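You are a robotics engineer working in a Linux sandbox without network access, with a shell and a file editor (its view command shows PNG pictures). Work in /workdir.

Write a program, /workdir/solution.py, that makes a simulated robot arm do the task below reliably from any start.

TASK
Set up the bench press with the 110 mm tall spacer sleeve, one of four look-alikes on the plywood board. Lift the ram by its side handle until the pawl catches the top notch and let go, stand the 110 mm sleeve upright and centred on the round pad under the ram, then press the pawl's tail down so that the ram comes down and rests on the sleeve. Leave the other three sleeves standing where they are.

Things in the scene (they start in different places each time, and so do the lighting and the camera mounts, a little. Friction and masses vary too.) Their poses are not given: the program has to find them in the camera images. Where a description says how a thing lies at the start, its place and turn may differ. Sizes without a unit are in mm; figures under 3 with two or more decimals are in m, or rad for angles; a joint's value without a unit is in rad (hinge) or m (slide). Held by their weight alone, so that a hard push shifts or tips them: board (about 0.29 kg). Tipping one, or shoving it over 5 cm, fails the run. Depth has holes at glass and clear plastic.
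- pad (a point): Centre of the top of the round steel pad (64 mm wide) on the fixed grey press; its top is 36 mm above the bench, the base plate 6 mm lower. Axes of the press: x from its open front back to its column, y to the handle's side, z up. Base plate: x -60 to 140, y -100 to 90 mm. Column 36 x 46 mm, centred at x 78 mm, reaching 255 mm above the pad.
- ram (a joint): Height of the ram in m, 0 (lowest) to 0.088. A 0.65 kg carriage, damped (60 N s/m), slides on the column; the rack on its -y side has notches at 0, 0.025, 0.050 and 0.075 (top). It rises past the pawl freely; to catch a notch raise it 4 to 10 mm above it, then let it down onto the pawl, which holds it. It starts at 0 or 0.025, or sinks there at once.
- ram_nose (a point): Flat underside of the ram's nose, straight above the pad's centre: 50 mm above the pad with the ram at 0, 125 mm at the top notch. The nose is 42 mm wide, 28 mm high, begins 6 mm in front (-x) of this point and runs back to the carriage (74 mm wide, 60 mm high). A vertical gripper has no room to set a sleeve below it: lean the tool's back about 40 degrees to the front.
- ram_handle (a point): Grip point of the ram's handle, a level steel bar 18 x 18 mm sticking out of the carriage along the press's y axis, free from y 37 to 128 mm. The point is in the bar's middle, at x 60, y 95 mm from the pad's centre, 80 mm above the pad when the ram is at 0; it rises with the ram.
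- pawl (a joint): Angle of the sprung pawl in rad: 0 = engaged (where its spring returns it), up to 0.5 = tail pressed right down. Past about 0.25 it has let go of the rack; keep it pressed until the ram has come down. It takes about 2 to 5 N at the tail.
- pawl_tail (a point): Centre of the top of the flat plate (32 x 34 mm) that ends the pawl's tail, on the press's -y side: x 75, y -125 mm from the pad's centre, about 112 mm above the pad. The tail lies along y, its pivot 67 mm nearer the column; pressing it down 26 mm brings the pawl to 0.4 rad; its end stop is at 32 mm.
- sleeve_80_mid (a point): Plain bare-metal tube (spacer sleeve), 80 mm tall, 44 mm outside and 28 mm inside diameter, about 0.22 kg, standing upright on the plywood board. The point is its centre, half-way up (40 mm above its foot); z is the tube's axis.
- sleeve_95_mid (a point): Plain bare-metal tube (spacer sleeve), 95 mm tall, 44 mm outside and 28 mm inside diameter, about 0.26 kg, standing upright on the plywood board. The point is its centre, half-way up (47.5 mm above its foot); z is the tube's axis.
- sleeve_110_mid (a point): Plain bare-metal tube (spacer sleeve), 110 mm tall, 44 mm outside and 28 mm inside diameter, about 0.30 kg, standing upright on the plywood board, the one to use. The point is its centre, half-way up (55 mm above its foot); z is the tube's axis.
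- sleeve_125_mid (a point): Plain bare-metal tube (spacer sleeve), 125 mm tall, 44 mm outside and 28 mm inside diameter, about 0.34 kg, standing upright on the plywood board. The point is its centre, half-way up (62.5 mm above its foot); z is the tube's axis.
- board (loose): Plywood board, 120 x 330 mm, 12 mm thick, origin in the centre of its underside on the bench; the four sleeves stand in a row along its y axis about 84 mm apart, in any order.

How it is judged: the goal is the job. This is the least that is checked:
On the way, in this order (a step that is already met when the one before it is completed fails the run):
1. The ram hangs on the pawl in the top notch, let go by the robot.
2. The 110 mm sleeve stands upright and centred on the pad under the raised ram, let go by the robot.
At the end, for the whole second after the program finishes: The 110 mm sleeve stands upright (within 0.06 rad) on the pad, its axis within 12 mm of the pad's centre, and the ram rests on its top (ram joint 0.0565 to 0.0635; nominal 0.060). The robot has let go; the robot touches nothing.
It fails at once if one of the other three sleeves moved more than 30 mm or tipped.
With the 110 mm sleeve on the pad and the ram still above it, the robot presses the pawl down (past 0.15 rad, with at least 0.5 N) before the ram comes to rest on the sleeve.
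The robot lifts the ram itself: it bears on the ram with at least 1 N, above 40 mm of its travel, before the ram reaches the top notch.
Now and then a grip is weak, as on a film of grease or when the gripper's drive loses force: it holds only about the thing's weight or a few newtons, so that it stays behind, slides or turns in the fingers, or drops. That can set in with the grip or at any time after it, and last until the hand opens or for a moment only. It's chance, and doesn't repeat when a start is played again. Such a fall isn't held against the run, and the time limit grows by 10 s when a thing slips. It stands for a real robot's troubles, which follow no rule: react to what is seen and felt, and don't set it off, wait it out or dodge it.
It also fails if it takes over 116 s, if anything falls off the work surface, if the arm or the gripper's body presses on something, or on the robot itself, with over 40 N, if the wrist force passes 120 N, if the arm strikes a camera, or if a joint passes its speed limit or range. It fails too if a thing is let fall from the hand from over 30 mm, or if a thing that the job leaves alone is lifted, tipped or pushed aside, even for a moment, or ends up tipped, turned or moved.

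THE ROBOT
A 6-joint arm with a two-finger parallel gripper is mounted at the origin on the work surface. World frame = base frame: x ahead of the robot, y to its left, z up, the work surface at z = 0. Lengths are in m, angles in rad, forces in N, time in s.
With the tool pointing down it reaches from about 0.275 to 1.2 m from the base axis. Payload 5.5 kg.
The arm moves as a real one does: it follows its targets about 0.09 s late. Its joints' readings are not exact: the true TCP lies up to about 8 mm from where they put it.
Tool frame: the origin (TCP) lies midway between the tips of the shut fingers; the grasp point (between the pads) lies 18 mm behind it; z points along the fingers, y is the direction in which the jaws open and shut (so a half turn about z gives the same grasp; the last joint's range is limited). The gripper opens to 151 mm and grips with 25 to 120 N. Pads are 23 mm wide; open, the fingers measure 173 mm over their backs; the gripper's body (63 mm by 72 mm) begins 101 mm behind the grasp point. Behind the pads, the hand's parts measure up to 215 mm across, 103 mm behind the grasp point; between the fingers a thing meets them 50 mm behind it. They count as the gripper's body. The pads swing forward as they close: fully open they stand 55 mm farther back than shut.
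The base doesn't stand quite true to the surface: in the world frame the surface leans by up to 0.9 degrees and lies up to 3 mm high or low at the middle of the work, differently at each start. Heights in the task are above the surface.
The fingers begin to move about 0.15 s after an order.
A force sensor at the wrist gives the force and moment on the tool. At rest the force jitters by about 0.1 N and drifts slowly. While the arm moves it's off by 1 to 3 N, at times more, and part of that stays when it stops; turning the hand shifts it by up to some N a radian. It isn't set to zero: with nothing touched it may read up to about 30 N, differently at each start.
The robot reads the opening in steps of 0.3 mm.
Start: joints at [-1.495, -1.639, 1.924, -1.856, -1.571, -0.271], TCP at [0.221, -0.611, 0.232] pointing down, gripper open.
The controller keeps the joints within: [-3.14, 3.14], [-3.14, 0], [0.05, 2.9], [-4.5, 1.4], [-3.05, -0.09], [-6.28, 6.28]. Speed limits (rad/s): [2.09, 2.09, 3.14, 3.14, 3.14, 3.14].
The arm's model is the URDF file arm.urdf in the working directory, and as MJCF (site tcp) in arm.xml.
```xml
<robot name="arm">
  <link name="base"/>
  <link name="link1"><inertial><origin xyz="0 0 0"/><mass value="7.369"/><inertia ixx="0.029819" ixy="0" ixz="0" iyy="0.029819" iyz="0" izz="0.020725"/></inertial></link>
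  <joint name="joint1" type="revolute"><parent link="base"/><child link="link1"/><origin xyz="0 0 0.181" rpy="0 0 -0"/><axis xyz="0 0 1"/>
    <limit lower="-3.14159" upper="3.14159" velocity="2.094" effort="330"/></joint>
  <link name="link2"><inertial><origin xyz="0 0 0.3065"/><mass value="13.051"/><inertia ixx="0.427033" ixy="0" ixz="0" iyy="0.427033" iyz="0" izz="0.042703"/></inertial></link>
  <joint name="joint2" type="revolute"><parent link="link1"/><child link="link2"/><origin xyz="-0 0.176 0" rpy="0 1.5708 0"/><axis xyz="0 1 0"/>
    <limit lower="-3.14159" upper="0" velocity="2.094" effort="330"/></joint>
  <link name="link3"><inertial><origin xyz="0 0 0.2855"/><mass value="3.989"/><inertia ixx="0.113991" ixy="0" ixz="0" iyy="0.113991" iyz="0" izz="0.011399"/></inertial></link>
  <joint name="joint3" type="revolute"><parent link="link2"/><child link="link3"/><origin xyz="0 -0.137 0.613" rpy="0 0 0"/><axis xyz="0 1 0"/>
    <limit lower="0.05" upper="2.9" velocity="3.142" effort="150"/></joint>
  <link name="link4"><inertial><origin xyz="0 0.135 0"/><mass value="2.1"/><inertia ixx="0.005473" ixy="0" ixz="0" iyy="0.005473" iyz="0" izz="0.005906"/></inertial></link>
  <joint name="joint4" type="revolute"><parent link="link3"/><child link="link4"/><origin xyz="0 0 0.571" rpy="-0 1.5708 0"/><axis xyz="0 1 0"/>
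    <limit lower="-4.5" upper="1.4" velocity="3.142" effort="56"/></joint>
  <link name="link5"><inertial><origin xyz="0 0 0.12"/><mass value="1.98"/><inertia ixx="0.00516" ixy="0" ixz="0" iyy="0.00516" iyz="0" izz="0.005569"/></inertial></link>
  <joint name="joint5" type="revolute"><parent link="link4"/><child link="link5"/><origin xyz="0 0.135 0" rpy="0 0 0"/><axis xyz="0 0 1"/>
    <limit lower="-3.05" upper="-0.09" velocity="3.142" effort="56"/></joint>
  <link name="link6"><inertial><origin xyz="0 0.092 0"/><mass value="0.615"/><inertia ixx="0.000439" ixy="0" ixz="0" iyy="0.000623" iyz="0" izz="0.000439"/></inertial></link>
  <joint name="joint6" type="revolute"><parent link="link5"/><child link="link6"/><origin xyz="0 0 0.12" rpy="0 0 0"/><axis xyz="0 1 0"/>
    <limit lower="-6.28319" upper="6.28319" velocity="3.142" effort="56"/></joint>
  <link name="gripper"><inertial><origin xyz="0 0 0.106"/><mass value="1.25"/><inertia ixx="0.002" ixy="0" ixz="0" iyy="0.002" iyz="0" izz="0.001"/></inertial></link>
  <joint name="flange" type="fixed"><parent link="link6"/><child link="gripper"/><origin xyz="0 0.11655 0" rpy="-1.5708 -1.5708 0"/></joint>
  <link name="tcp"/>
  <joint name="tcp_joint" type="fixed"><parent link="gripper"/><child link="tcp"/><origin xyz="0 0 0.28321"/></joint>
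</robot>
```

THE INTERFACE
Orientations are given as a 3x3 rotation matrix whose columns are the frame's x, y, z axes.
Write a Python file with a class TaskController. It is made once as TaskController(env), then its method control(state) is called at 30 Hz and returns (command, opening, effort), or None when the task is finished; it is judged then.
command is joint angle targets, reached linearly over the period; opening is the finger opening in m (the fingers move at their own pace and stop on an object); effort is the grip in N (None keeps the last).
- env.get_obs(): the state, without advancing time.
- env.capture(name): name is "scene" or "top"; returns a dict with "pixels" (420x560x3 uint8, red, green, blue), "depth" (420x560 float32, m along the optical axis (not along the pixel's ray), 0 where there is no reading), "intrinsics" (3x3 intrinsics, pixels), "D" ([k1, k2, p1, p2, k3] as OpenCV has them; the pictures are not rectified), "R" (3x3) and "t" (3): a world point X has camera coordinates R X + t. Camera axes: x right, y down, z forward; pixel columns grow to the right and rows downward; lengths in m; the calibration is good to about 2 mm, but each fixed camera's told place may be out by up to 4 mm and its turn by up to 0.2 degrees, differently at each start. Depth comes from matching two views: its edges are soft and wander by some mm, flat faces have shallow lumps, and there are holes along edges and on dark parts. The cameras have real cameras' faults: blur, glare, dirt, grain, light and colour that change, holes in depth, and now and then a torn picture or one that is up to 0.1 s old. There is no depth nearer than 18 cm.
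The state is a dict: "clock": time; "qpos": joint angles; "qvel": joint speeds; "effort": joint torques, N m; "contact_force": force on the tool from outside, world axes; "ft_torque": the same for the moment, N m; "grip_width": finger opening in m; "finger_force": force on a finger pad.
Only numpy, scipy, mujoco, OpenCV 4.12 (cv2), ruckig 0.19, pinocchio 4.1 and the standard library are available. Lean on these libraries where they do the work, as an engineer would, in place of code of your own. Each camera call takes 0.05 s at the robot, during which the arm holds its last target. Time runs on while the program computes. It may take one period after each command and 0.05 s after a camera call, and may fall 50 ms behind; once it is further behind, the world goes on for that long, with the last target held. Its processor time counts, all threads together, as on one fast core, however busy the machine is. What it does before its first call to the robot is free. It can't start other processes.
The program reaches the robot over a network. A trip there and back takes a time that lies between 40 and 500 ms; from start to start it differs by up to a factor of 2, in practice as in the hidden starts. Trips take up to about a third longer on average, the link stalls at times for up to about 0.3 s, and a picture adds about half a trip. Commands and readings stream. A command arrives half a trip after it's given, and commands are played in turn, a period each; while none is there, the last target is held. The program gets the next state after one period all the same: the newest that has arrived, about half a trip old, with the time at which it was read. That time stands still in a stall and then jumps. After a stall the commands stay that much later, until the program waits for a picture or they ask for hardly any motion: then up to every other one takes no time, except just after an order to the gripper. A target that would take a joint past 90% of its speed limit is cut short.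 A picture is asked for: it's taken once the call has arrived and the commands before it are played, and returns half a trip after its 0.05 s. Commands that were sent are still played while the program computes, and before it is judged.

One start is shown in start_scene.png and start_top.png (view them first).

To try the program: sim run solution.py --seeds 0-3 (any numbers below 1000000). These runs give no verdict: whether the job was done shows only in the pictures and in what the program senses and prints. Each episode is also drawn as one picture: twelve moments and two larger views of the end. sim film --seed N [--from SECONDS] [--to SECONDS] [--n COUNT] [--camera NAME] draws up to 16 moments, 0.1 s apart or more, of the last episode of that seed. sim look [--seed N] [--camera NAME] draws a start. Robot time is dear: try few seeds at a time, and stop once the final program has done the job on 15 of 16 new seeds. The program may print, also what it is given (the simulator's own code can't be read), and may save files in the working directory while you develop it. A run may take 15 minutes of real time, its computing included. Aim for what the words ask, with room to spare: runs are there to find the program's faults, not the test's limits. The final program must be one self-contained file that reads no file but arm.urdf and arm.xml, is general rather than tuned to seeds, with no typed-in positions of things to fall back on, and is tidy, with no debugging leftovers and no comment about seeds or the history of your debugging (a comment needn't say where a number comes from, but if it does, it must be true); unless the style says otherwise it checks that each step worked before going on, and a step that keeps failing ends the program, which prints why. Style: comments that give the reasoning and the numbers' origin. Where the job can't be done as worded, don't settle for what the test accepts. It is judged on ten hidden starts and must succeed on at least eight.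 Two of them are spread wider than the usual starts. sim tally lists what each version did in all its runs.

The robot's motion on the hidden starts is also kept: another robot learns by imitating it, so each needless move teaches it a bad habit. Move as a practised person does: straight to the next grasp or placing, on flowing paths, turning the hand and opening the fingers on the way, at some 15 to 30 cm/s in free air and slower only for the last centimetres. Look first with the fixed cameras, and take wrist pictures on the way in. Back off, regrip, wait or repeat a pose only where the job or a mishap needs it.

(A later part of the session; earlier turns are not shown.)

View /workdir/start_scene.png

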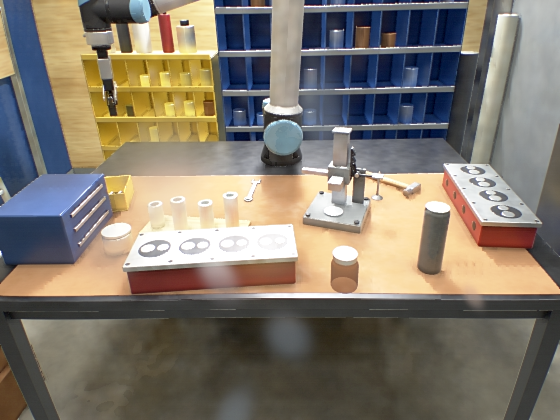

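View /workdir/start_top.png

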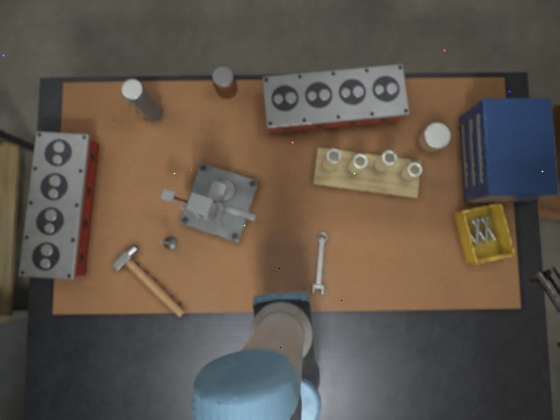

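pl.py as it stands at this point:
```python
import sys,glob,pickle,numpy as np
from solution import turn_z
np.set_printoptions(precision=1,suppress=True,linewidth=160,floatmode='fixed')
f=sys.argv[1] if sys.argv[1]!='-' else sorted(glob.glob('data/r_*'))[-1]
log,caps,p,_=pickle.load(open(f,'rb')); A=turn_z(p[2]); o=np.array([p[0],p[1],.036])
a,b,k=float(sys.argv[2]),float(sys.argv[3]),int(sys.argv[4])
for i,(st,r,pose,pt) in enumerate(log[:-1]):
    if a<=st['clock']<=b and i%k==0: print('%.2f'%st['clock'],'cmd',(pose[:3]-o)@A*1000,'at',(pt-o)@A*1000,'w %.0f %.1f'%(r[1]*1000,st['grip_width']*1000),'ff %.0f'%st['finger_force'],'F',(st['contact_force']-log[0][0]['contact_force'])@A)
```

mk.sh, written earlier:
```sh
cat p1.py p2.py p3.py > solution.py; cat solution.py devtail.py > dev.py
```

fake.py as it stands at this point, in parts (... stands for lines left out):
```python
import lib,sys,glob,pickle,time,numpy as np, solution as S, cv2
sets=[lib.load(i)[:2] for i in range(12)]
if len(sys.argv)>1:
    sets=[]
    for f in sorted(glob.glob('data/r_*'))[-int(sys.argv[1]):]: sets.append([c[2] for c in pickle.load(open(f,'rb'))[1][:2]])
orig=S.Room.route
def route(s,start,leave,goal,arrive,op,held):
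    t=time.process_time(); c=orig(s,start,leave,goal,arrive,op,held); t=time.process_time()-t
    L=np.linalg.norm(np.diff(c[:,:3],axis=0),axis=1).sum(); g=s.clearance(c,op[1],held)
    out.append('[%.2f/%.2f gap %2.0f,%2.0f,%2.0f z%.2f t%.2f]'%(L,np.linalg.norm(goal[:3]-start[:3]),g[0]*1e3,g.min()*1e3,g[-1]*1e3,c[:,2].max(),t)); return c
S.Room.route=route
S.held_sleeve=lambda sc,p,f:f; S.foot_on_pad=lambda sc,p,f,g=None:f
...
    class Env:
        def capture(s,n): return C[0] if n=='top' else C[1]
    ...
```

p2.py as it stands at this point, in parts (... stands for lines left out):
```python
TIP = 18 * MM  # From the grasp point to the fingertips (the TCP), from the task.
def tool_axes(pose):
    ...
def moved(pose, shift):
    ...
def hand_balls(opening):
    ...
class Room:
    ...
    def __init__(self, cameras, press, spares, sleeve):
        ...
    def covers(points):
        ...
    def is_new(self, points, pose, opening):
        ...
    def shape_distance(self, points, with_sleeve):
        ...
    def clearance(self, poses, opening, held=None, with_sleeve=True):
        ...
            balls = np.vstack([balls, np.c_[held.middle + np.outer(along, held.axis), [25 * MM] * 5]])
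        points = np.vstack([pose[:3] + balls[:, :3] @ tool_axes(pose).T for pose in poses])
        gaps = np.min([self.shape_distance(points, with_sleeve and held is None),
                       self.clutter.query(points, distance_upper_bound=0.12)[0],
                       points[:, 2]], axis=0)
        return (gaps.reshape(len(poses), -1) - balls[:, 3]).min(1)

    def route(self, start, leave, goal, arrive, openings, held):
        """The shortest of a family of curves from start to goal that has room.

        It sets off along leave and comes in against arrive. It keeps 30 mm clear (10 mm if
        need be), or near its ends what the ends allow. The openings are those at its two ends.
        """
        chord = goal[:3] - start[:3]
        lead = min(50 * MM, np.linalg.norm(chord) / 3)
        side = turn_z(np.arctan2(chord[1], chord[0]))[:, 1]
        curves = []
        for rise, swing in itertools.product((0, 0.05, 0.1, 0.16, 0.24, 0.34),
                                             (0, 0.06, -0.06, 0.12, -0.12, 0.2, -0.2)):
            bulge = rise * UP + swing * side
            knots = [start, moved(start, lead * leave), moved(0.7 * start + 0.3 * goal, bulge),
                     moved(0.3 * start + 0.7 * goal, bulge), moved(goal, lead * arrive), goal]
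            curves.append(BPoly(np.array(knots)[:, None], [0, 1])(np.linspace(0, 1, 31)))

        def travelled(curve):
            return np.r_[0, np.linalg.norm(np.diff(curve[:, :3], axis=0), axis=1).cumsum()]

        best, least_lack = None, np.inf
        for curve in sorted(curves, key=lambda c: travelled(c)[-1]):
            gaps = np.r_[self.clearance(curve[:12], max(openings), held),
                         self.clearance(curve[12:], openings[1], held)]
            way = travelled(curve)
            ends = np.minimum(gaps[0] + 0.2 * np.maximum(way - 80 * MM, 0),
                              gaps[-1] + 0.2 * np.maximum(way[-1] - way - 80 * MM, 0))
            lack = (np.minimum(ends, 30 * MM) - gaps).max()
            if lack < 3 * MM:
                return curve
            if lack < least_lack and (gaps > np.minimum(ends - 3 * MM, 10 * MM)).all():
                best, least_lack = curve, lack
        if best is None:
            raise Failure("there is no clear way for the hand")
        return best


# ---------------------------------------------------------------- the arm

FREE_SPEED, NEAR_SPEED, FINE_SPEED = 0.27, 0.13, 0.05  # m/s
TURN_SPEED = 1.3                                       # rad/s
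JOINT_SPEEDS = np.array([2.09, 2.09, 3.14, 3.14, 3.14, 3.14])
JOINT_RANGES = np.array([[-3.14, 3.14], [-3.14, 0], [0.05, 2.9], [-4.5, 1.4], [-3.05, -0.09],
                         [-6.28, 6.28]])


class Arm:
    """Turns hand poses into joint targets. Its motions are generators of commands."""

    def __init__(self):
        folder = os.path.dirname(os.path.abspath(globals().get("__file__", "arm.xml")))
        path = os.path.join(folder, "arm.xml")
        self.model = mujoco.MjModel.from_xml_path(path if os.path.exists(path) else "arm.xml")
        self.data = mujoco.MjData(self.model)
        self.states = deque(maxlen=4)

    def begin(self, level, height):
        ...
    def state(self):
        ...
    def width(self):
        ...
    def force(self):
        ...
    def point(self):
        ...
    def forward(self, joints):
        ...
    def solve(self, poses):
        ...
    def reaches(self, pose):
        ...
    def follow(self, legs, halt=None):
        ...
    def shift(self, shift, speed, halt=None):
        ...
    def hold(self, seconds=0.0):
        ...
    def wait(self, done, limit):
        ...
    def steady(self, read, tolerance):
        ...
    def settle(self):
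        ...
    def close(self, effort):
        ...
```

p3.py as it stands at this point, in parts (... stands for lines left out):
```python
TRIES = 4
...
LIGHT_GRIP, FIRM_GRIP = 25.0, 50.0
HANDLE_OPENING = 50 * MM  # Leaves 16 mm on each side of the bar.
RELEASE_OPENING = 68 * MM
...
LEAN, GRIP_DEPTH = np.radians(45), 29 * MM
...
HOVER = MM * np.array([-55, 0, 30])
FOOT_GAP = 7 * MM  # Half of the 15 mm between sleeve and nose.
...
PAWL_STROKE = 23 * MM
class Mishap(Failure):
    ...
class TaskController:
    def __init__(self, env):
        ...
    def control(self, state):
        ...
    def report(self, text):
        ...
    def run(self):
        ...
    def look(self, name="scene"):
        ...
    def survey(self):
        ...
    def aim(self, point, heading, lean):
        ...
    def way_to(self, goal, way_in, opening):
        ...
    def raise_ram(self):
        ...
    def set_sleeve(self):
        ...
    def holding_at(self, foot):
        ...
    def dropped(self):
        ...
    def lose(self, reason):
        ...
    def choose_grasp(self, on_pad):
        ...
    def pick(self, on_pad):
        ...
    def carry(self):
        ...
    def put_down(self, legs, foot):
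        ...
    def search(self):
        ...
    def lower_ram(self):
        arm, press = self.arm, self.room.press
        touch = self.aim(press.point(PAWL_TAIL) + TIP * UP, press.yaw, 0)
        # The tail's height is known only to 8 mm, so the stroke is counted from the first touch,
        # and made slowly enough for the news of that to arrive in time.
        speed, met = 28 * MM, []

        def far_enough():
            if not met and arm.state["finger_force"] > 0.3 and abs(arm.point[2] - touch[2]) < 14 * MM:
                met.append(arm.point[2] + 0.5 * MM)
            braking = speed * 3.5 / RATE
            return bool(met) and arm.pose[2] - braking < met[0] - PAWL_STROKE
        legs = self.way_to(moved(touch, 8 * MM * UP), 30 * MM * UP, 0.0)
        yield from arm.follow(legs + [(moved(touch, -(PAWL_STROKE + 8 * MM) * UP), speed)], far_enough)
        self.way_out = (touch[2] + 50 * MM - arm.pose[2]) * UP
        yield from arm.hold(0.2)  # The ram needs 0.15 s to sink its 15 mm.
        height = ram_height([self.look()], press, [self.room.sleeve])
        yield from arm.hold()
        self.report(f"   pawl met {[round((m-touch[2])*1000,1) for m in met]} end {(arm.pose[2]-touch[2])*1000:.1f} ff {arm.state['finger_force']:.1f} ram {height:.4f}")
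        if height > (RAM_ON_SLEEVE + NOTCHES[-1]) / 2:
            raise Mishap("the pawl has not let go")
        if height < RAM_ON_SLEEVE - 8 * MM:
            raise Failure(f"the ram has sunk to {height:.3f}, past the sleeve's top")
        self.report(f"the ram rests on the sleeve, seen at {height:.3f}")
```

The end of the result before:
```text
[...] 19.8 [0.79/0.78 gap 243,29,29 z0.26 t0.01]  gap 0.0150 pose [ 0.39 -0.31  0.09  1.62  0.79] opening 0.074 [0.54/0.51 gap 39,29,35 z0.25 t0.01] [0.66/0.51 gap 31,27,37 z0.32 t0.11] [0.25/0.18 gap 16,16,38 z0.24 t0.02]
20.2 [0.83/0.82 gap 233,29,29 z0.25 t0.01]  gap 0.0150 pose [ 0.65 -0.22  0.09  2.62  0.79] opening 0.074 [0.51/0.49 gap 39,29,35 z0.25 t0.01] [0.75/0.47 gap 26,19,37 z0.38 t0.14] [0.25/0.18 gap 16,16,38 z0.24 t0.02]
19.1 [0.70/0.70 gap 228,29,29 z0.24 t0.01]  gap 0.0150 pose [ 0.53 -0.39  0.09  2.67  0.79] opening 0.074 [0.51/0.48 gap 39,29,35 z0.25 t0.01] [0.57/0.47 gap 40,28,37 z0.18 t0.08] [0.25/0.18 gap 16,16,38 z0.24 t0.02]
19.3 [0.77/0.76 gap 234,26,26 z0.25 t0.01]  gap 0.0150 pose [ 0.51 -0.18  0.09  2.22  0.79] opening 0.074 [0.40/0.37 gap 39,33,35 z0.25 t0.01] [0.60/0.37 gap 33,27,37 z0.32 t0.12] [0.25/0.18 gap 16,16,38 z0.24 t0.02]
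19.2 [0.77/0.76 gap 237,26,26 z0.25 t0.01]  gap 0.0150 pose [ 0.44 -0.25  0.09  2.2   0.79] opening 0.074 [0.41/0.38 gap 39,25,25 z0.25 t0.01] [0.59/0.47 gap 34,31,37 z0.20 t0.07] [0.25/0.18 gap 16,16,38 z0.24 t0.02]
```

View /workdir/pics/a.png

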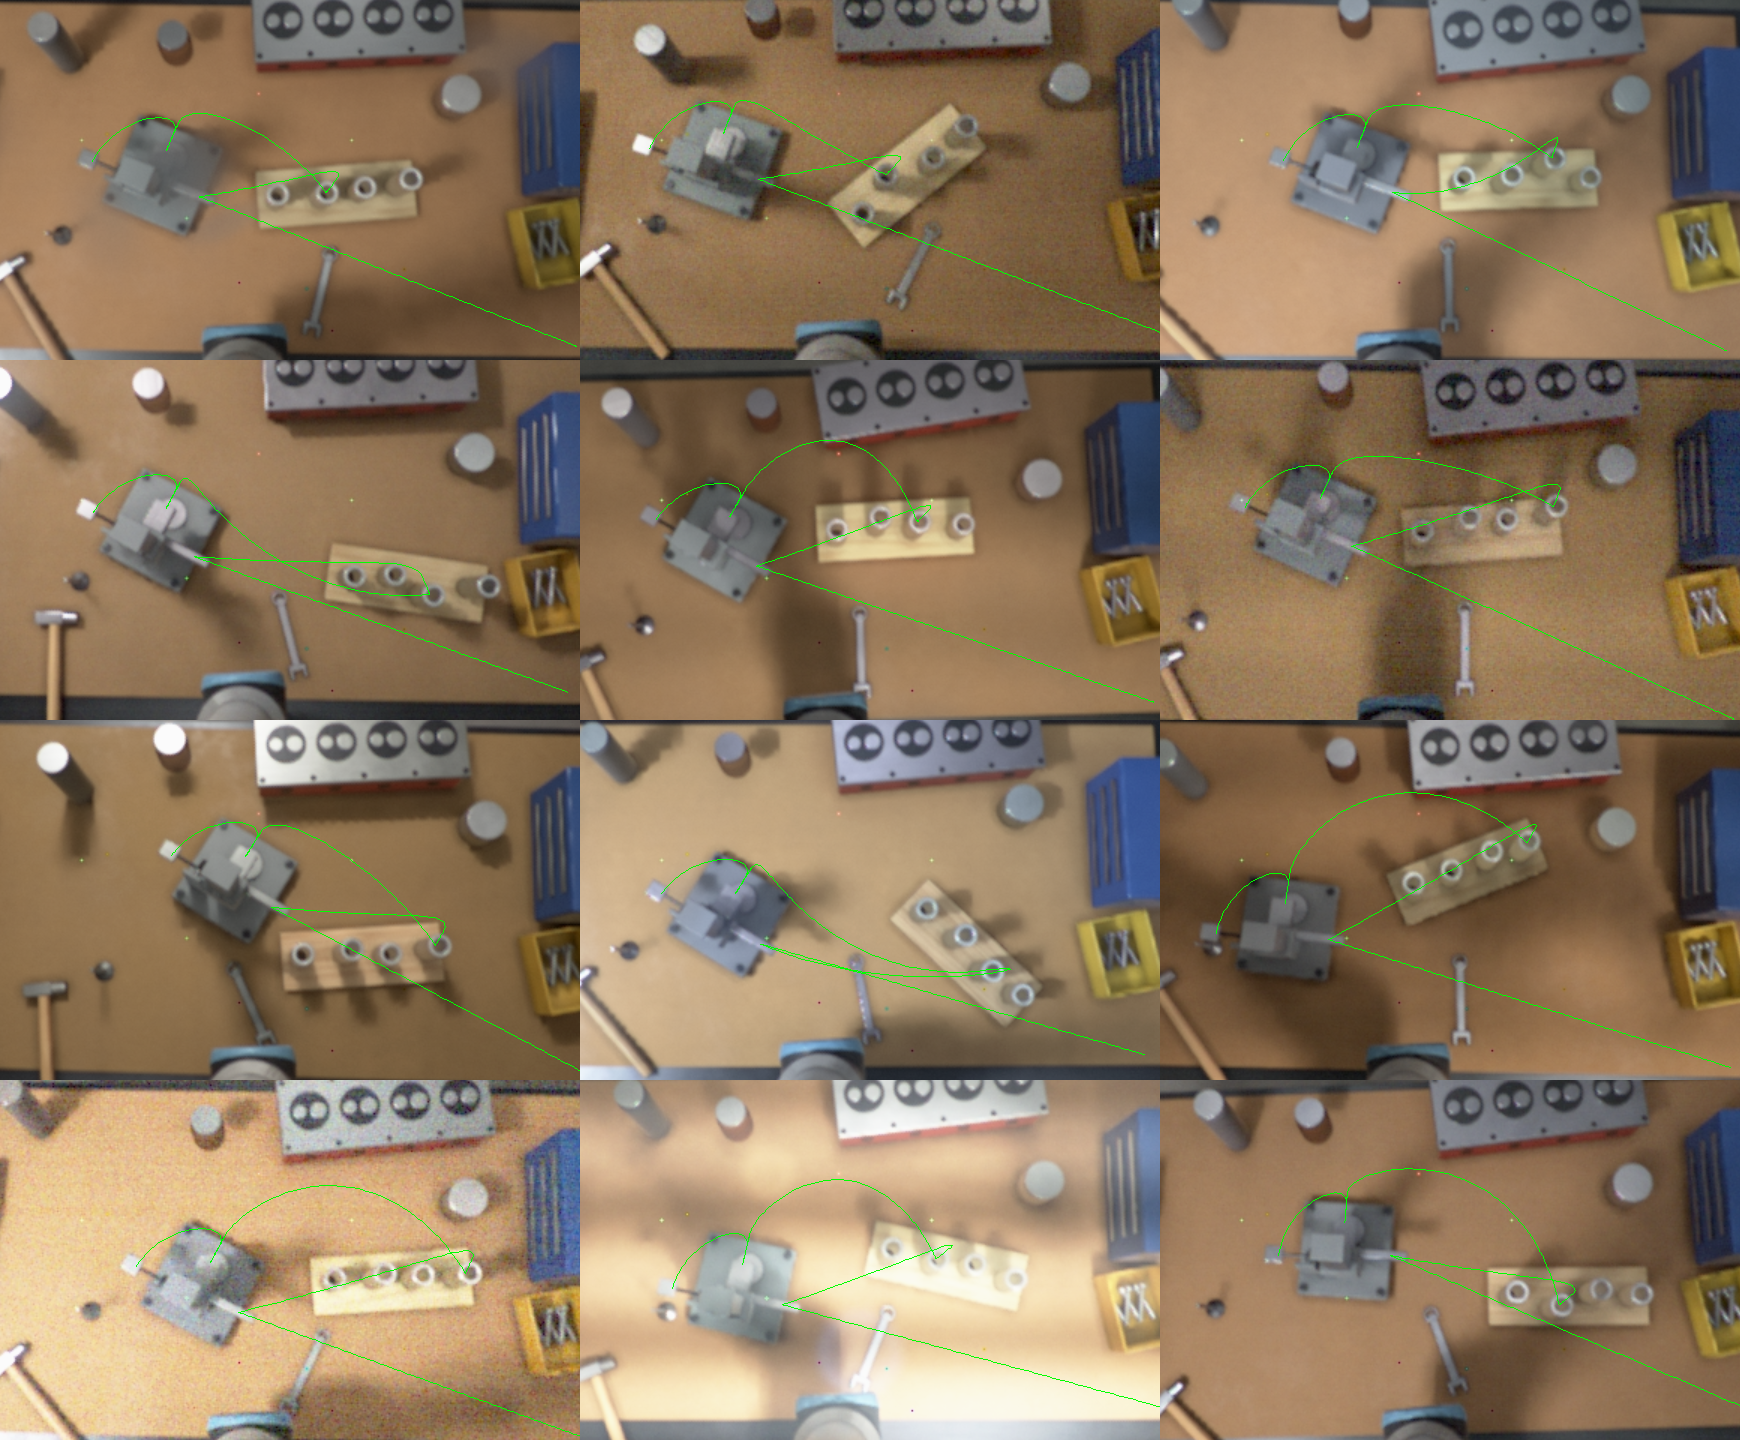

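```bash
cd /workdir; python3 - <<'E'
s=open('p2.py').read()
a=s.index('    def route('); b=s.index('# ---------------------------------------------------------------- the arm')
s=s[:a]+'''    def route(self, start, leave, goal, arrive, openings, held):
        """The shortest of a family of Bezier curves from start to goal that has room.

        It sets off along leave and comes in against arrive, with the two openings at its two
        ends. It keeps 25 mm clear (10 mm if need be), or near its ends what the ends allow.
        """
        chord = goal - start
        lead = min(50 * MM, np.linalg.norm(chord[:3]) / 3)
        side = turn_z(np.arctan2(chord[1], chord[0]))[:, 1]
        knots = []
        for rise, swing, early, late in itertools.product(
                (0, 0.05, 0.1, 0.18, 0.3), (0, 0.06, -0.06, 0.12, -0.12, 0.2, -0.2),
                (0.3, 0.0), (0.7, 1.0)):
            bulge = rise * UP + swing * side
            knots.append([start, moved(start, lead * leave), moved(start + early * chord, bulge),
                          moved(start + late * chord, bulge), moved(goal, lead * arrive), goal])
        curves = BPoly(np.swapaxes(knots, 0, 1)[:, None], [0, 1])(np.linspace(0, 1, 31))
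        curves = curves.swapaxes(0, 1)
        ways = np.linalg.norm(np.diff(curves[..., :3], axis=1, prepend=curves[:, :1, :3]),
                              axis=2).cumsum(1)
        first, last = (self.clearance([pose], opening, held)[0]
                       for pose, opening in ((start, max(openings)), (goal, openings[1])))

        best, least_lack = None, np.inf
        for i in np.argsort(ways[:, -1]):
            curve, way = curves[i], ways[i]
            wanted = np.minimum(first + 0.2 * np.maximum(way - 80 * MM, 0),
                                last + 0.2 * np.maximum(way[-1] - way - 80 * MM, 0))
            wanted = np.minimum(wanted - 3 * MM, 25 * MM)
            lack = 0.0
            if held is not None:
                # A load goes round the other sleeves rather than over them, if it can.
                beside = min(np.linalg.norm(curve[:, :2] - spare.middle[:2], axis=1).min()
                             for spare in self.spares) - 2 * RADIUS
                lack = min(wanted[0], 20 * MM) - beside
            # A few poses are enough to turn most curves down.
            if max(lack, (wanted[3::4] - self.clearance(curve[3::4], openings[1], held)).max()) > least_lack:
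                continue
            gaps = np.r_[self.clearance(curve[:12], max(openings), held),
                         self.clearance(curve[12:], openings[1], held)]
            lack = max(lack, (wanted - gaps).max())
            if lack <= 0:
                return curve
            if lack < least_lack and (gaps > np.minimum(wanted, 10 * MM)).all():
                best, least_lack = curve, lack
        if best is None:
            raise Failure("there is no clear way for the hand")
        return best


'''+s[b:]
open('p2.py','w').write(s)
s=open('p3.py').read()
s=s.replace('''        touch = self.aim(press.point(PAWL_TAIL) + TIP * UP, press.yaw, 0)
''','''        # In trials the fingertips met the tail some 4 mm lower than its given height.
        touch = self.aim(press.point(PAWL_TAIL) + (TIP - 4 * MM) * UP, press.yaw, 0)
''').replace("moved(touch, 8 * MM * UP), 30","moved(touch, 10 * MM * UP), 30").replace("PAWL_STROKE + 8 * MM","PAWL_STROKE + 7 * MM")
open('p3.py','w').write(s)
E
sh mk.sh;OMP_NUM_THREADS=1 python3 fake.py | cut -c1-250
```

View /workdir/pics/a.png

```text
17.9 [0.78/0.77 gap 237,29,29 z0.25 t0.01]  gap 0.0148 pose [ 0.51 -0.14  0.09  2.49  0.79] opening 0.074 [0.32/0.29 gap 39,31,35 z0.25 t0.01] [0.36/0.32 gap 31,27,37 z0.18 t0.04] [0.23/0.18 gap 16,16,36 z0.22 t0.03]
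18.4 [0.85/0.85 gap 244,26,26 z0.26 t0.01]  gap 0.0150 pose [ 0.53 -0.07  0.09  2.37  0.79] opening 0.074 [0.33/0.30 gap 39,26,26 z0.25 t0.01] [0.35/0.33 gap 37,36,37 z0.18 t0.01] [0.23/0.18 gap 16,16,36 z0.22 t0.03]
18.0 [0.72/0.71 gap 235,29,29 z0.25 t0.01]  gap 0.0150 pose [ 0.58 -0.28  0.09 -0.34 -0.79] opening 0.074 [0.39/0.36 gap 39,30,35 z0.25 t0.02] [0.40/0.37 gap 39,33,37 z0.18 t0.03] [0.23/0.18 gap 16,16,36 z0.22 t0.03]
19.5 [0.78/0.77 gap 233,29,29 z0.26 t0.01]  gap 0.0150 pose [ 0.41 -0.35  0.09  0.37 -0.79] opening 0.074 [0.47/0.46 gap 39,34,35 z0.25 t0.01] [0.65/0.54 gap 30,25,37 z0.20 t0.20] [0.23/0.18 gap 16,16,36 z0.22 t0.03]
18.6 [0.82/0.81 gap 230,29,29 z0.24 t0.01]  gap 0.0150 pose [ 0.58 -0.17  0.09  2.33  0.79] opening 0.074 [0.41/0.38 gap 39,31,35 z0.25 t0.01] [0.43/0.35 gap 23,23,37 z0.20 t0.18] [0.23/0.18 gap 16,16,36 z0.22 t0.03]
19.2 [0.80/0.79 gap 233,26,26 z0.25 t0.01]  gap 0.0150 pose [ 0.62 -0.28  0.09  2.74  0.79] opening 0.074 [0.46/0.44 gap 39,30,35 z0.25 t0.01] [0.48/0.43 gap 43,30,37 z0.20 t0.07] [0.23/0.18 gap 16,16,36 z0.22 t0.03]
18.0 [0.68/0.67 gap 244,29,29 z0.26 t0.01]  gap 0.0150 pose [ 0.46 -0.33  0.09  2.62  0.79] opening 0.074 [0.38/0.35 gap 39,34,35 z0.25 t0.01] [0.44/0.40 gap 39,32,37 z0.18 t0.03] [0.23/0.18 gap 16,16,36 z0.22 t0.03]
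19.4 [0.79/0.78 gap 243,29,29 z0.26 t0.01]  gap 0.0150 pose [ 0.39 -0.31  0.09  1.62  0.79] opening 0.074 [0.54/0.51 gap 39,29,35 z0.25 t0.02] [0.55/0.51 gap 31,27,37 z0.18 t0.04] [0.23/0.18 gap 16,16,36 z0.22 t0.03]
19.7 [0.83/0.82 gap 233,29,29 z0.25 t0.01]  gap 0.0150 pose [ 0.65 -0.22  0.09  2.62  0.79] opening 0.074 [0.51/0.49 gap 39,29,35 z0.25 t0.01] [0.61/0.47 gap 26,26,37 z0.23 t0.22] [0.23/0.18 gap 16,16,36 z0.22 t0.02]
18.9 [0.70/0.70 gap 228,29,29 z0.24 t0.01]  gap 0.0150 pose [ 0.53 -0.39  0.09  2.67  0.79] opening 0.074 [0.51/0.48 gap 39,29,35 z0.25 t0.01] [0.53/0.47 gap 40,29,37 z0.18 t0.15] [0.23/0.18 gap 16,16,36 z0.22 t0.03]
18.9 [0.77/0.76 gap 234,26,26 z0.25 t0.01]  gap 0.0150 pose [ 0.51 -0.18  0.09  2.22  0.79] opening 0.074 [0.40/0.37 gap 39,33,35 z0.25 t0.01] [0.50/0.37 gap 33,33,37 z0.18 t0.18] [0.23/0.18 gap 16,16,36 z0.22 t0.03]
19.1 [0.77/0.76 gap 237,26,26 z0.25 t0.01]  gap 0.0150 pose [ 0.44 -0.25  0.09  2.2   0.79] opening 0.074 [0.41/0.38 gap 39,25,25 z0.25 t0.01] [0.54/0.47 gap 34,32,37 z0.18 t0.10] [0.23/0.18 gap 16,16,36 z0.22 t0.03]
```

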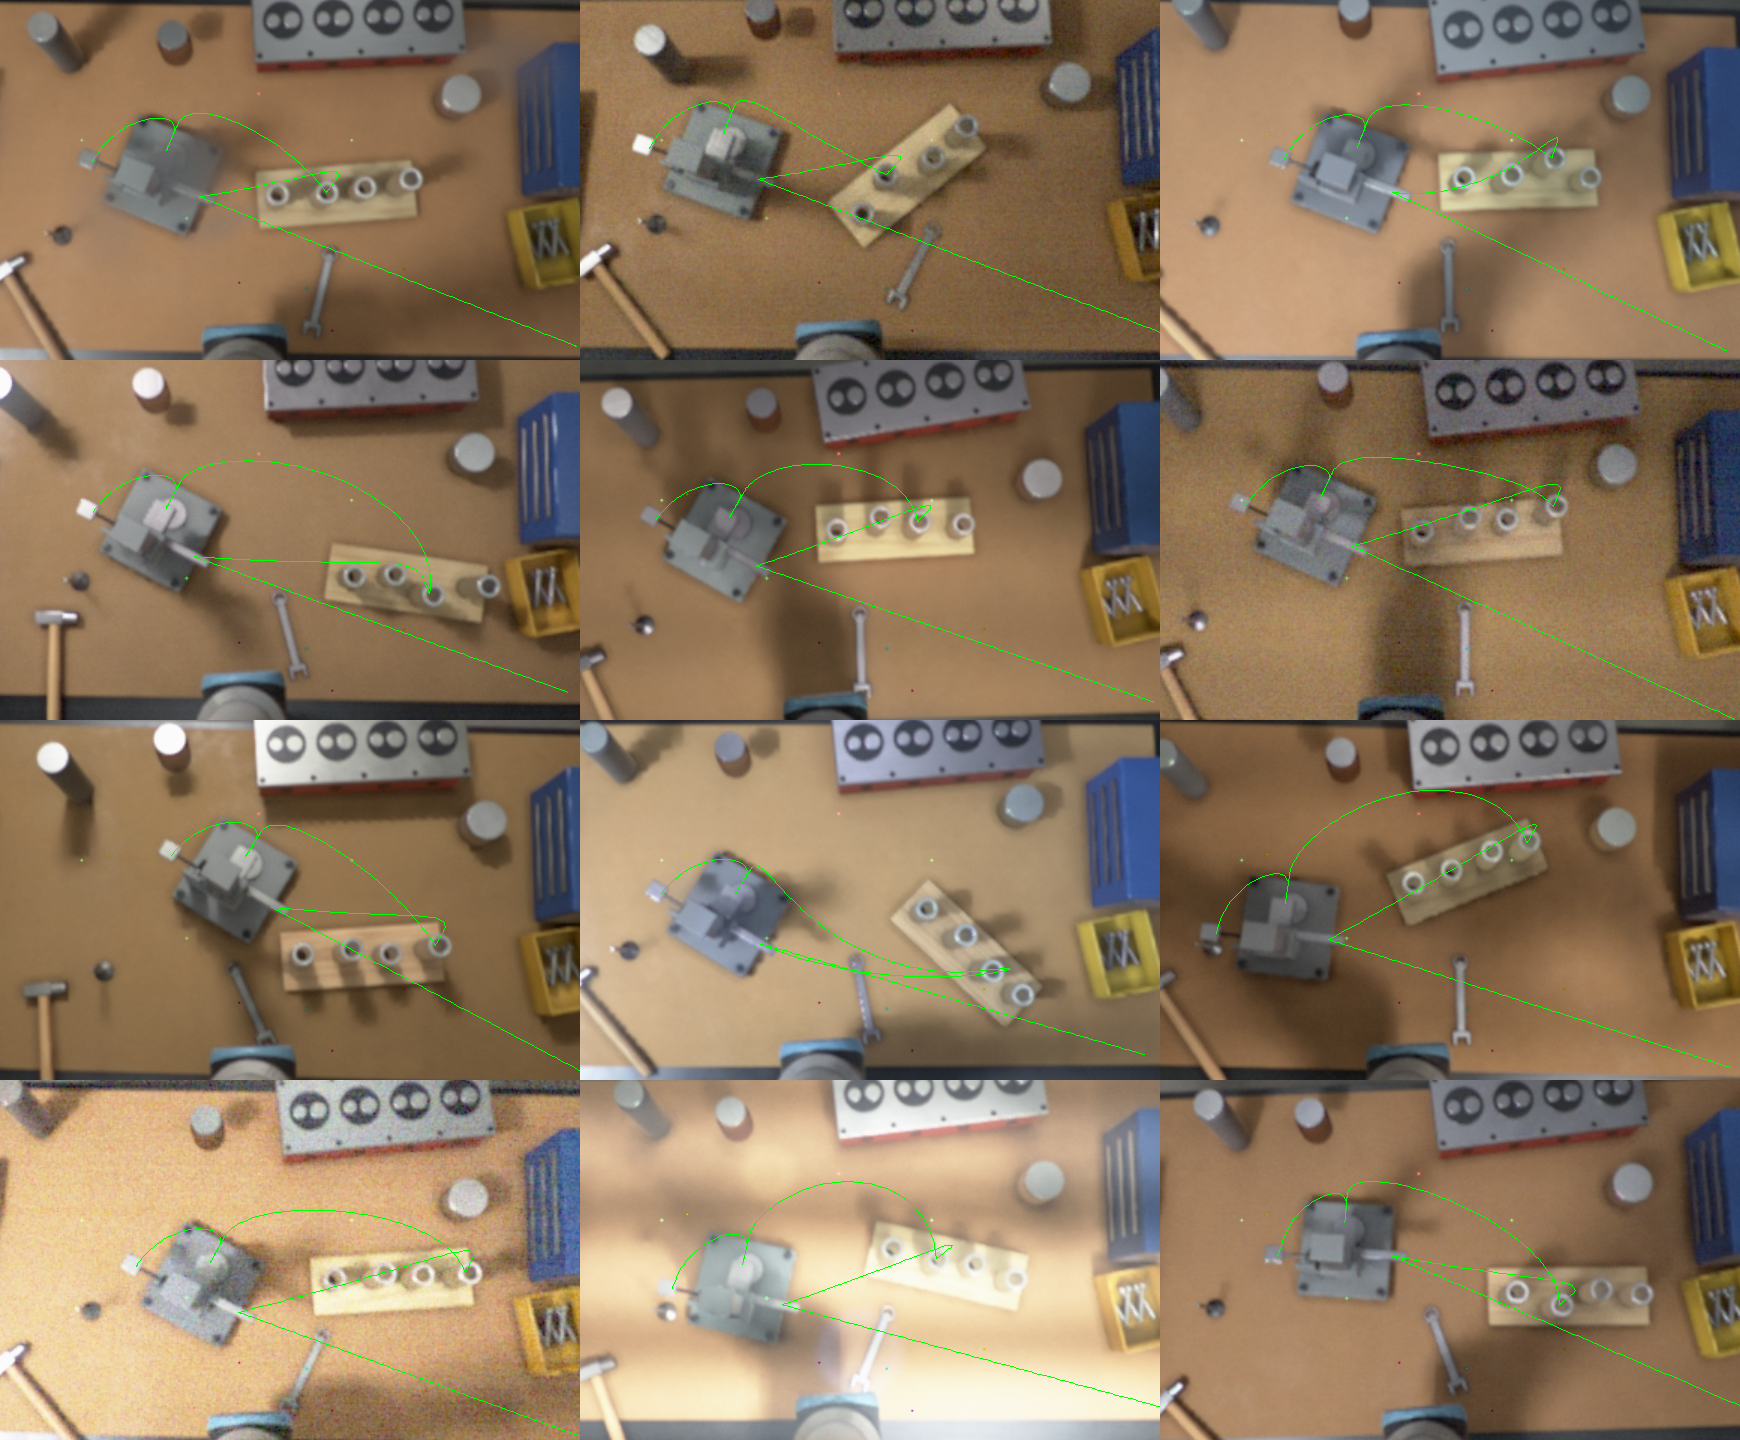

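```bash
cd /workdir; sim run dev.py --seeds 3-10 | grep -v drawn
```

```text
seed 3: ran (29.9 s, 0.75 s of it while the program computed)
  peaks (forces smoothed over 0.04 s; joint_speed as a share of its limit): {'wrist_N': 61.87, 'joint_speed': 0.33}
  printed:
    data/r_17992223743507.pkl
      0.0 s  press at [0.573 0.174], turned 2.68, ram at 0.025; 110 mm sleeve at [ 0.411 -0.345]
      6.3 s     grip 0.0195 ff 22 F [45.4 10.5 41.2] [ 2.3  0.  -0.3]
      8.2 s     top 0.0152 ff 53 F [-5.7 -0.1 -7.5] [-0.2  0.  -0.1] err 4.2
      9.0 s  the ram hangs in the top notch 0.0725
      9.0 s     grasp gap 0.0150 pose [ 0.41 -0.34  0.09  0.37 -0.79] opening 0.074
     13.7 s     grip 0.0425 ff 51
          held agree 0.9281767955801105
     18.3 s     hover -0.9 -2.4 0.4 ff 51 w 0.0425
          pad agree 0.9
     20.6 s     down 60.9 [0.3 1.8 0. ]
          pad agree 0.9124293785310734
     21.1 s  the sleeve stands on the pad, seen 2 mm off its centre [-1.  -1.2  0. ]
     26.0 s     pawl met [np.float64(-0.2)] end -23.8 ff 1.2 ram 0.0575
     26.0 s  the ram rests on the sleeve, seen at 0.058
     27.0 s  done
seed 4: ran (27.85 s, 0.82 s of it while the program computed)
  peaks (forces smoothed over 0.04 s; joint_speed as a share of its limit): {'wrist_N': 37.02, 'joint_speed': 0.56}
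  printed:
    data/r_17992223744372.pkl
      0.0 s  press at [0.6   0.197], turned 2.61, ram at 0.025; 110 mm sleeve at [ 0.58  -0.174]
      6.4 s     grip 0.0172 ff 23 F [27.8  9.5 30. ] [1.3 0.  0.1]
      8.0 s     top 0.0154 ff 53 F [-5.  -3.  -7.5] [-0.1 -0.1 -0.2] err 1.8
      8.8 s  the ram hangs in the top notch 0.0750
      8.8 s     grasp gap 0.0150 pose [ 0.58 -0.17  0.09  2.33  0.79] opening 0.074
     13.2 s     grip 0.0420 ff 51
          held agree 0.8631284916201117
     16.8 s     hover 2.8 -2.0 -0.4 ff 51 w 0.0420
          pad agree 0.8328611898016998
     19.1 s     down 24.2 [ 7.7 -2.9  0. ]
          pad agree 0.8422535211267606
     19.6 s  the sleeve stands on the pad, seen 5 mm off its centre [ 4.5 -0.7  0. ]
     24.2 s     pawl met [np.float64(0.6)] end -22.8 ff 1.2 ram 0.0575
     24.2 s  the ram rests on the sleeve, seen at 0.058
     25.2 s  done
seed 5: ran (30.47 s, 0.54 s of it while the program computed)
  peaks (forces smoothed over 0.04 s; joint_speed as a share of its limit): {'wrist_N': 60.58, 'joint_speed': 0.57}
  printed:
    data/r_17992223742556.pkl
      0.0 s  press at [0.539 0.185], turned 2.59, ram at 0.025; 110 mm sleeve at [ 0.387 -0.313]
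      6.6 s     grip 0.0182 ff 23 F [44.4 11.3 40. ] [ 2.4 -0.  -0.3]
      8.5 s     top 0.0152 ff 53 F [-4.1 -2.3 -7.3] [-0.  -0.2 -0.2] err 3.7
      9.3 s  the ram hangs in the top notch 0.0750
      9.3 s     grasp gap 0.0150 pose [ 0.38 -0.31  0.09  1.62  0.79] opening 0.074
     14.4 s     grip 0.0410 ff 51
          held agree 0.848297213622291
     18.3 s     hover 3.1 -4.6 1.4 ff 51 w 0.0410
          pad agree 0.8549848942598187
     20.8 s     down 32.5 [1.5 1.7 0. ]
          pad agree 0.9317507418397626
     21.3 s  the sleeve stands on the pad, seen 0 mm off its centre [ 0.3 -0.1  0. ]
     26.3 s     pawl met [np.float64(-1.5)] end -24.6 ff 1.3 ram 0.0600
     26.3 s  the ram rests on the sleeve, seen at 0.060
     27.3 s  done
seed 6: ran (28.77 s, 0.69 s of it while the program computed)
  peaks (forces smoothed over 0.04 s; joint_speed as a share of its limit): {'wrist_N': 53.63, 'joint_speed': 0.54}
  printed:
    data/r_17992223743727.pkl
      0.0 s  press at [0.624 0.177], turned 2.74, ram at 0.000; 110 mm sleeve at [ 0.616 -0.277]
      6.3 s     grip 0.0172 ff 23 F [39.4  6.7 36.9] [ 2.4 -0.  -0.4]
      8.2 s     top 0.0154 ff 53 F [-6.7 -2.6 -6.5] [-0.3 -0.2 -0.1] err 3.1
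      9.1 s  the ram hangs in the top notch 0.0750
      9.1 s     grasp gap 0.0150 pose [ 0.61 -0.28  0.09  2.74  0.79] opening 0.074
     13.8 s     grip 0.0420 ff 51
          held agree 0.8010752688172043
     17.4 s     hover 1.4 -0.7 1.7 ff 51 w 0.0420
          pad agree 0.8833333333333333
     19.7 s     down 40.8 [1.3 0.1 0. ]
          pad agree 0.9093406593406593
     20.1 s  the sleeve stands on the pad, seen 1 mm off its centre [ 1.3 -0.6  0. ]
     25.0 s     pawl met [np.float64(1.0)] end -22.8 ff 1.2 ram 0.0600
     25.0 s  the ram rests on the sleeve, seen at 0.060
     26.0 s  done
seed 7: ran (28.73 s, 0.5 s of it while the program computed)
  peaks (forces smoothed over 0.04 s; joint_speed as a share of its limit): {'wrist_N': 47.69, 'joint_speed': 0.64}
  printed:
    data/r_17992224011991.pkl
      0.0 s  press at [0.622 0.042], turned 2.62, ram at 0.025; 110 mm sleeve at [ 0.457 -0.327]
      6.0 s     grip 0.0172 ff 23 F [37.3  6.6 33.6] [ 1.9  0.  -0.3]
      7.8 s     top 0.0152 ff 53 F [-6.6 -0.6 -8.4] [-0.1 -0.  -0.2] err 2.5
      8.6 s  the ram hangs in the top notch 0.0725
      8.6 s     grasp gap 0.0150 pose [ 0.45 -0.33  0.09  2.62  0.79] opening 0.074
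     13.2 s     grip 0.0417 ff 51
          held agree 0.8156565656565656
     16.8 s     hover 3.4 -3.7 0.9 ff 51 w 0.0417
          pad agree 0.8921832884097035
     19.2 s     down 23.8 [3.1 2.9 0. ]
          pad agree 0.8064516129032258
     19.7 s  the sleeve stands on the pad, seen 2 mm off its centre [1.6 0.3 0. ]
     24.8 s     pawl met [np.float64(-0.8)] end -24.6 ff 1.2 ram 0.0575
     24.8 s  the ram rests on the sleeve, seen at 0.058
     25.8 s  done
seed 8: ran (29.54 s, 0.88 s of it while the program computed)
  peaks (forces smoothed over 0.04 s; joint_speed as a share of its limit): {'wrist_N': 96.97, 'joint_speed': 0.44}
  printed:
    data/r_17992224020441.pkl
      0.0 s  press at [0.519 0.261], turned 3.04, ram at 0.025; 110 mm sleeve at [ 0.653 -0.216]
      6.3 s     grip 0.0185 ff 22 F [43.7  8.7 44. ] [ 2.   0.1 -0. ]
      8.0 s     top 0.0152 ff 53 F [-4.7  1.9 -5.5] [-0.1  0.  -0.2] err 3.3
      8.8 s  the ram hangs in the top notch 0.0725
      8.8 s     grasp gap 0.0150 pose [ 0.65 -0.22  0.09  2.62  0.79] opening 0.074
     13.6 s     grip 0.0412 ff 51
          held agree 0.8343023255813954
     17.8 s     hover 1.0 -0.9 -0.7 ff 51 w 0.0412
          pad agree 0.8521739130434782
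     21.1 s     down 98.3 [-2.5 -0.1  0. ]
          pad agree 0.8786127167630058
     21.6 s  the sleeve stands on the pad, seen 3 mm off its centre [-2.2 -1.7  0. ]
     26.1 s     pawl met [np.float64(-0.2)] end -23.8 ff 1.2 ram 0.0575
     26.1 s  the ram rests on the sleeve, seen at 0.058
     27.1 s  done
seed 9: ran (26.54 s, 0.81 s of it while the program computed)
  peaks (forces smoothed over 0.04 s; joint_speed as a share of its limit): {'wrist_N': 62.77, 'joint_speed': 0.53}
  printed:
    data/r_17992224029537.pkl
      0.0 s  press at [0.54 0.1 ], turned 2.67, ram at 0.025; 110 mm sleeve at [ 0.527 -0.395]
      5.5 s     grip 0.0225 ff 22 F [43.8  5.9 42. ] [ 2.1  0.1 -0.2]
      7.2 s     top 0.0149 ff 53 F [-4.4 -2.1 -5.5] [-0.1 -0.1 -0.1] err 5.5
      8.1 s  the ram hangs in the top notch 0.0725
      8.1 s     grasp gap 0.0150 pose [ 0.52 -0.39  0.09  2.67  0.79] opening 0.074
     12.5 s     grip 0.0415 ff 51
          held agree 0.7877906976744186
     16.3 s     hover 1.6 -5.1 1.1 ff 51 w 0.0412
          pad agree 0.8924418604651163
     18.4 s     down 38.6 [ 1.5 -0.8  0. ]
          pad agree 0.8785310734463276
     18.9 s  the sleeve stands on the pad, seen 2 mm off its centre [-0.8 -2.   0. ]
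     23.2 s     pawl met [np.float64(-1.6)] end -24.7 ff 1.2 ram 0.0550
     23.2 s  the ram rests on the sleeve, seen at 0.055
     24.3 s  done
seed 10: ran (29.09 s, 0.64 s of it while the program computed)
  peaks (forces smoothed over 0.04 s; joint_speed as a share of its limit): {'wrist_N': 27.23, 'joint_speed': 0.44}
  printed:
    data/r_17992224061159.pkl
      0.0 s  press at [0.611 0.165], turned 3.04, ram at 0.000; 110 mm sleeve at [ 0.435 -0.246]
      6.1 s     grip 0.0170 ff 24 F [22.4  2.5 25.1] [0.7 0.  0.1]
      7.9 s     top 0.0152 ff 53 F [-7.4  0.5 -5.9] [-0.3 -0.1 -0.1] err 1.0
      8.8 s  the ram hangs in the top notch 0.0750
      8.8 s     grasp gap 0.0150 pose [ 0.43 -0.25  0.09  2.2   0.79] opening 0.074
     13.1 s     grip 0.0415 ff 51
          held agree 0.8459530026109661
     17.0 s     hover 0.1 -4.3 -1.6 ff 51 w 0.0415
          pad agree 0.8715083798882681
     19.3 s     down 0.3 [ 3.7 -0.3  0. ]
     20.2 s     down 7.7 [ 3.7 -0.3  0. ]
          pad agree 0.914364640883978
     20.7 s  the sleeve stands on the pad, seen 1 mm off its centre [0.8 0.5 0. ]
     25.4 s     pawl met [np.float64(-0.4)] end -23.7 ff 1.2 ram 0.0575
     25.4 s  the ram rests on the sleeve, seen at 0.058
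     26.3 s  done
8 run
```

```bash
cd /workdir; python3 pl.py data/r_17992224020441.pkl 18.6 22.2 2; python3 pl.py data/r_17992223743507.pkl 12.9 14.6 2;  python3 pl.py data/r_17992223743507.pkl 19.4 21 3
```

```text
18.62 cmd [-7.4  0.9 87.9] at [-37.7   0.8  93.3] w 0 41.2 ff 51 F [-4.6 -0.2 -4.8]
18.69 cmd [-2.8  0.9 87.5] at [-33.7   0.9  90.5] w 0 41.2 ff 51 F [-4.4 -0.4 -5.1]
18.76 cmd [ 0.6  0.9 86.3] at [-29.2   1.0  88.8] w 0 41.2 ff 51 F [-4.6  0.3 -5.1]
18.82 cmd [ 2.5  0.9 84.4] at [-24.9   1.0  88.1] w 0 42.0 ff 27 F [-4.5 -0.8 -4.5]
18.88 cmd [ 3.2  0.9 82.4] at [-19.7   1.0  87.9] w 0 41.0 ff 58 F [ -7.0  -0.4 -10.0]
18.96 cmd [ 3.3  0.9 80.9] at [-13.8   0.9  87.9] w 0 41.0 ff 57 F [-3.5 -1.0 -4.2]
19.02 cmd [ 3.3  0.9 80.2] at [-8.6  1.0 87.8] w 0 41.0 ff 57 F [-3.2  0.5 -3.7]
19.09 cmd [ 3.3  0.9 80.0] at [-4.0  1.0 87.4] w 0 41.0 ff 57 F [-2.7  0.0 -3.9]
19.14 cmd [ 3.3  0.9 80.0] at [-1.2  0.9 86.8] w 0 41.0 ff 57 F [-2.7  0.0 -3.4]
19.23 cmd [ 3.3  0.9 80.0] at [ 1.3  0.9 85.9] w 0 41.0 ff 61 F [-11.7   0.6  31.9]
19.81 cmd [ 3.3  0.9 80.0] at [ 0.8  0.7 85.0] w 0 41.2 ff 66 F [-17.0   5.0  94.2]
19.86 cmd [ 3.3  0.9 80.0] at [ 0.8  0.8 85.1] w 0 41.2 ff 66 F [-17.2   4.9  94.1]
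19.93 cmd [ 3.3  0.9 80.0] at [ 0.8  0.7 85.0] w 0 41.2 ff 66 F [-16.9   4.9  94.2]
20.01 cmd [ 3.3  0.9 80.0] at [ 0.8  0.7 85.0] w 0 41.2 ff 66 F [-16.8   5.0  94.1]
20.06 cmd [ 3.3  0.9 80.0] at [ 0.8  0.7 85.0] w 0 41.2 ff 66 F [-17.0   4.7  93.9]
20.14 cmd [ 3.3  0.9 80.0] at [ 0.9  0.7 85.0] w 0 41.2 ff 66 F [-16.9   4.8  94.1]
20.20 cmd [ 3.3  0.9 80.0] at [ 0.8  0.7 85.0] w 0 41.2 ff 66 F [-16.8   4.9  94.1]
20.27 cmd [ 3.3  0.9 80.0] at [ 0.8  0.7 85.0] w 0 41.2 ff 66 F [-16.8   4.8  94.1]
20.34 cmd [ 3.3  0.9 80.0] at [ 0.9  0.8 85.1] w 0 41.2 ff 66 F [-17.0   4.9  94.1]
20.41 cmd [ 3.3  0.9 80.0] at [ 0.8  0.7 85.0] w 0 41.2 ff 66 F [-17.1   4.6  94.1]
20.48 cmd [ 3.3  0.9 80.0] at [ 0.8  0.7 85.1] w 0 41.2 ff 66 F [-16.9   5.0  94.1]
20.54 cmd [ 3.3  0.9 80.0] at [ 0.8  0.8 85.0] w 0 41.2 ff 66 F [-17.1   4.7  94.1]
20.59 cmd [ 3.3  0.9 80.0] at [ 0.8  0.8 85.0] w 0 41.2 ff 66 F [-16.9   5.0  94.1]
20.67 cmd [ 3.3  0.9 80.0] at [ 0.8  0.7 85.0] w 0 41.2 ff 66 F [-16.9   4.8  94.1]
20.74 cmd [ 3.3  0.9 80.0] at [ 0.9  0.7 85.0] w 0 41.2 ff 66 F [-16.8   4.6  94.0]
20.81 cmd [ 3.3  0.9 80.0] at [ 0.8  0.7 85.0] w 0 41.2 ff 66 F [-17.2   4.6  94.0]
20.87 cmd [ 3.3  0.9 80.0] at [ 0.8  0.7 85.0] w 0 41.2 ff 66 F [-17.3   4.8  94.1]
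20.94 cmd [ 3.3  0.9 80.0] at [ 0.9  0.7 85.0] w 0 41.2 ff 66 F [-17.2   4.6  94.1]
20.99 cmd [ 3.3  0.9 80.0] at [ 0.9  0.8 85.0] w 0 41.2 ff 66 F [-16.8   4.8  94.1]
21.07 cmd [ 3.3  0.9 80.0] at [ 0.9  0.7 85.0] w 0 41.2 ff 66 F [-17.0   4.7  94.2]
21.14 cmd [ 3.3  0.9 80.0] at [ 0.8  0.8 85.0] w 68 41.2 ff 66 F [-17.2   4.9  94.0]
21.20 cmd [ 3.3  0.9 80.0] at [ 0.9  0.7 85.0] w 68 41.2 ff 66 F [-17.0   4.5  94.0]
21.25 cmd [ 3.3  0.9 80.0] at [ 0.9  0.7 85.0] w 68 41.2 ff 66 F [-17.0   4.9  94.0]
21.34 cmd [ 3.3  0.9 80.0] at [ 0.9  0.7 85.0] w 68 41.2 ff 66 F [-16.9   4.7  94.2]
21.41 cmd [ 3.3  0.9 80.0] at [ 0.8  0.8 85.0] w 68 41.2 ff 66 F [-17.2   4.8  94.1]
21.47 cmd [ 3.3  0.9 80.0] at [ 0.8  0.7 85.0] w 68 41.2 ff 66 F [-16.9   4.8  94.1]
21.54 cmd [ 3.3  0.9 80.0] at [ 0.8  0.7 85.0] w 68 41.2 ff 66 F [-17.1   4.8  94.1]
21.60 cmd [ 3.3  0.9 80.0] at [ 1.2  0.7 83.0] w 68 47.6 ff 0 F [-2.8  0.1 -3.8]
22.17 cmd [ 2.9  0.9 80.4] at [ 3.3  0.9 80.0] w 68 68.1 ff 0 F [-3.6 -0.1 -1.3]
12.93 cmd [-82.9 537.4  57.0] at [-91.1 528.3  69.3] w 0 73.9 ff 0 F [-0.6  0.1 -1.1]
12.99 cmd [-82.9 537.4  57.0] at [-88.4 531.2  65.4] w 0 73.9 ff 0 F [-0.4  1.0 -0.8]
13.07 cmd [-82.9 537.4  57.0] at [-85.9 534.1  61.5] w 0 73.9 ff 0 F [-0.3  1.4 -0.9]
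13.13 cmd [-82.9 537.4  57.0] at [-84.2 535.8  59.1] w 0 73.9 ff 0 F [-0.3  1.6 -0.4]
13.19 cmd [-82.9 537.4  57.0] at [-83.3 536.8  57.8] w 0 73.9 ff 0 F [-0.3  1.5 -1.1]
13.27 cmd [-82.9 537.4  57.0] at [-82.9 537.3  57.1] w 0 73.9 ff 0 F [-0.3  1.5 -1.0]
13.32 cmd [-82.9 537.4  57.0] at [-82.8 537.4  57.0] w 0 73.9 ff 0 F [-0.3  1.1 -0.5]
13.39 cmd [-82.9 537.4  57.0] at [-82.9 537.4  57.0] w 0 73.9 ff 0 F [-0.5  1.2 -0.9]
13.47 cmd [-82.9 537.4  57.0] at [-82.8 537.4  57.0] w 0 65.0 ff 0 F [-0.6  1.2 -0.7]
13.53 cmd [-82.9 537.4  57.0] at [-82.9 537.5  57.0] w 0 55.7 ff 0 F [-0.6  1.2 -0.7]
13.59 cmd [-82.9 537.4  57.0] at [-82.8 537.4  57.0] w 0 45.0 ff 1 F [-0.4  0.4 -1.2]
13.66 cmd [-82.9 537.4  57.0] at [-83.1 537.6  57.3] w 0 42.5 ff 51 F [-0.9  0.0  4.2]
13.72 cmd [-82.9 537.4  57.0] at [-83.2 537.6  57.3] w 0 42.5 ff 51 F [-0.9  0.2  4.0]
14.02 cmd [-82.9 537.4  57.6] at [-83.2 537.6  57.3] w 0 42.5 ff 51 F [-1.1  0.1  4.1]
14.07 cmd [-82.9 537.4  59.6] at [-83.2 537.6  57.3] w 0 42.5 ff 51 F [-0.9 -0.0  4.1]
14.12 cmd [-82.9 537.4  63.9] at [-83.2 537.6  57.3] w 0 42.5 ff 51 F [-1.1 -0.1  4.1]
14.20 cmd [-82.9 537.4  70.6] at [-83.2 537.6  57.3] w 0 42.5 ff 51 F [-0.9  0.1  3.9]
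14.27 cmd [-82.9 537.4  78.7] at [-83.2 537.6  57.3] w 0 42.5 ff 51 F [-0.7  0.0  4.2]
14.34 cmd [-82.9 537.4  87.3] at [-83.2 537.5  57.3] w 0 42.5 ff 51 F [-1.0 -0.1  4.1]
14.40 cmd [-83.1 537.4  96.3] at [-83.1 537.5  57.3] w 0 42.5 ff 51 F [-1.1  0.3  4.0]
14.49 cmd [-84.6 537.1 105.9] at [-83.2 537.5  57.4] w 0 42.5 ff 51 F [-1.7  1.1 -0.6]
14.56 cmd [-89.0 535.8 116.1] at [-82.8 537.4  57.7] w 0 42.5 ff 51 F [-0.6  1.0 -3.7]
19.50 cmd [ 4.3  2.4 80.5] at [-22.7   2.4  88.0] w 0 42.5 ff 51 F [-1.1  2.0 -3.8]
19.61 cmd [ 4.3  2.4 80.0] at [-14.3   2.5  87.8] w 0 42.5 ff 51 F [-0.1  1.3 -2.5]
19.72 cmd [ 4.3  2.4 80.0] at [-5.9  2.4 87.7] w 0 42.5 ff 51 F [ 0.1  1.3 -2.7]
20.51 cmd [ 4.3  2.4 80.0] at [ 3.3  1.9 82.9] w 0 42.5 ff 55 F [-2.5  5.1 57.6]
20.60 cmd [ 4.3  2.4 80.0] at [ 3.3  2.0 82.9] w 68 42.5 ff 55 F [-2.7  5.1 57.3]
20.68 cmd [ 4.3  2.4 80.0] at [ 3.3  2.0 82.9] w 68 42.5 ff 55 F [-2.6  4.9 57.4]
20.80 cmd [ 4.3  2.4 80.0] at [ 3.3  1.9 82.9] w 68 42.5 ff 55 F [-2.5  4.9 57.5]
20.89 cmd [ 4.3  2.4 80.0] at [ 3.3  1.9 82.9] w 68 42.5 ff 55 F [-2.7  5.1 57.3]
21.00 cmd [ 4.3  2.4 80.0] at [ 3.3  2.0 82.9] w 68 42.5 ff 55 F [-2.7  4.9 57.4]
```

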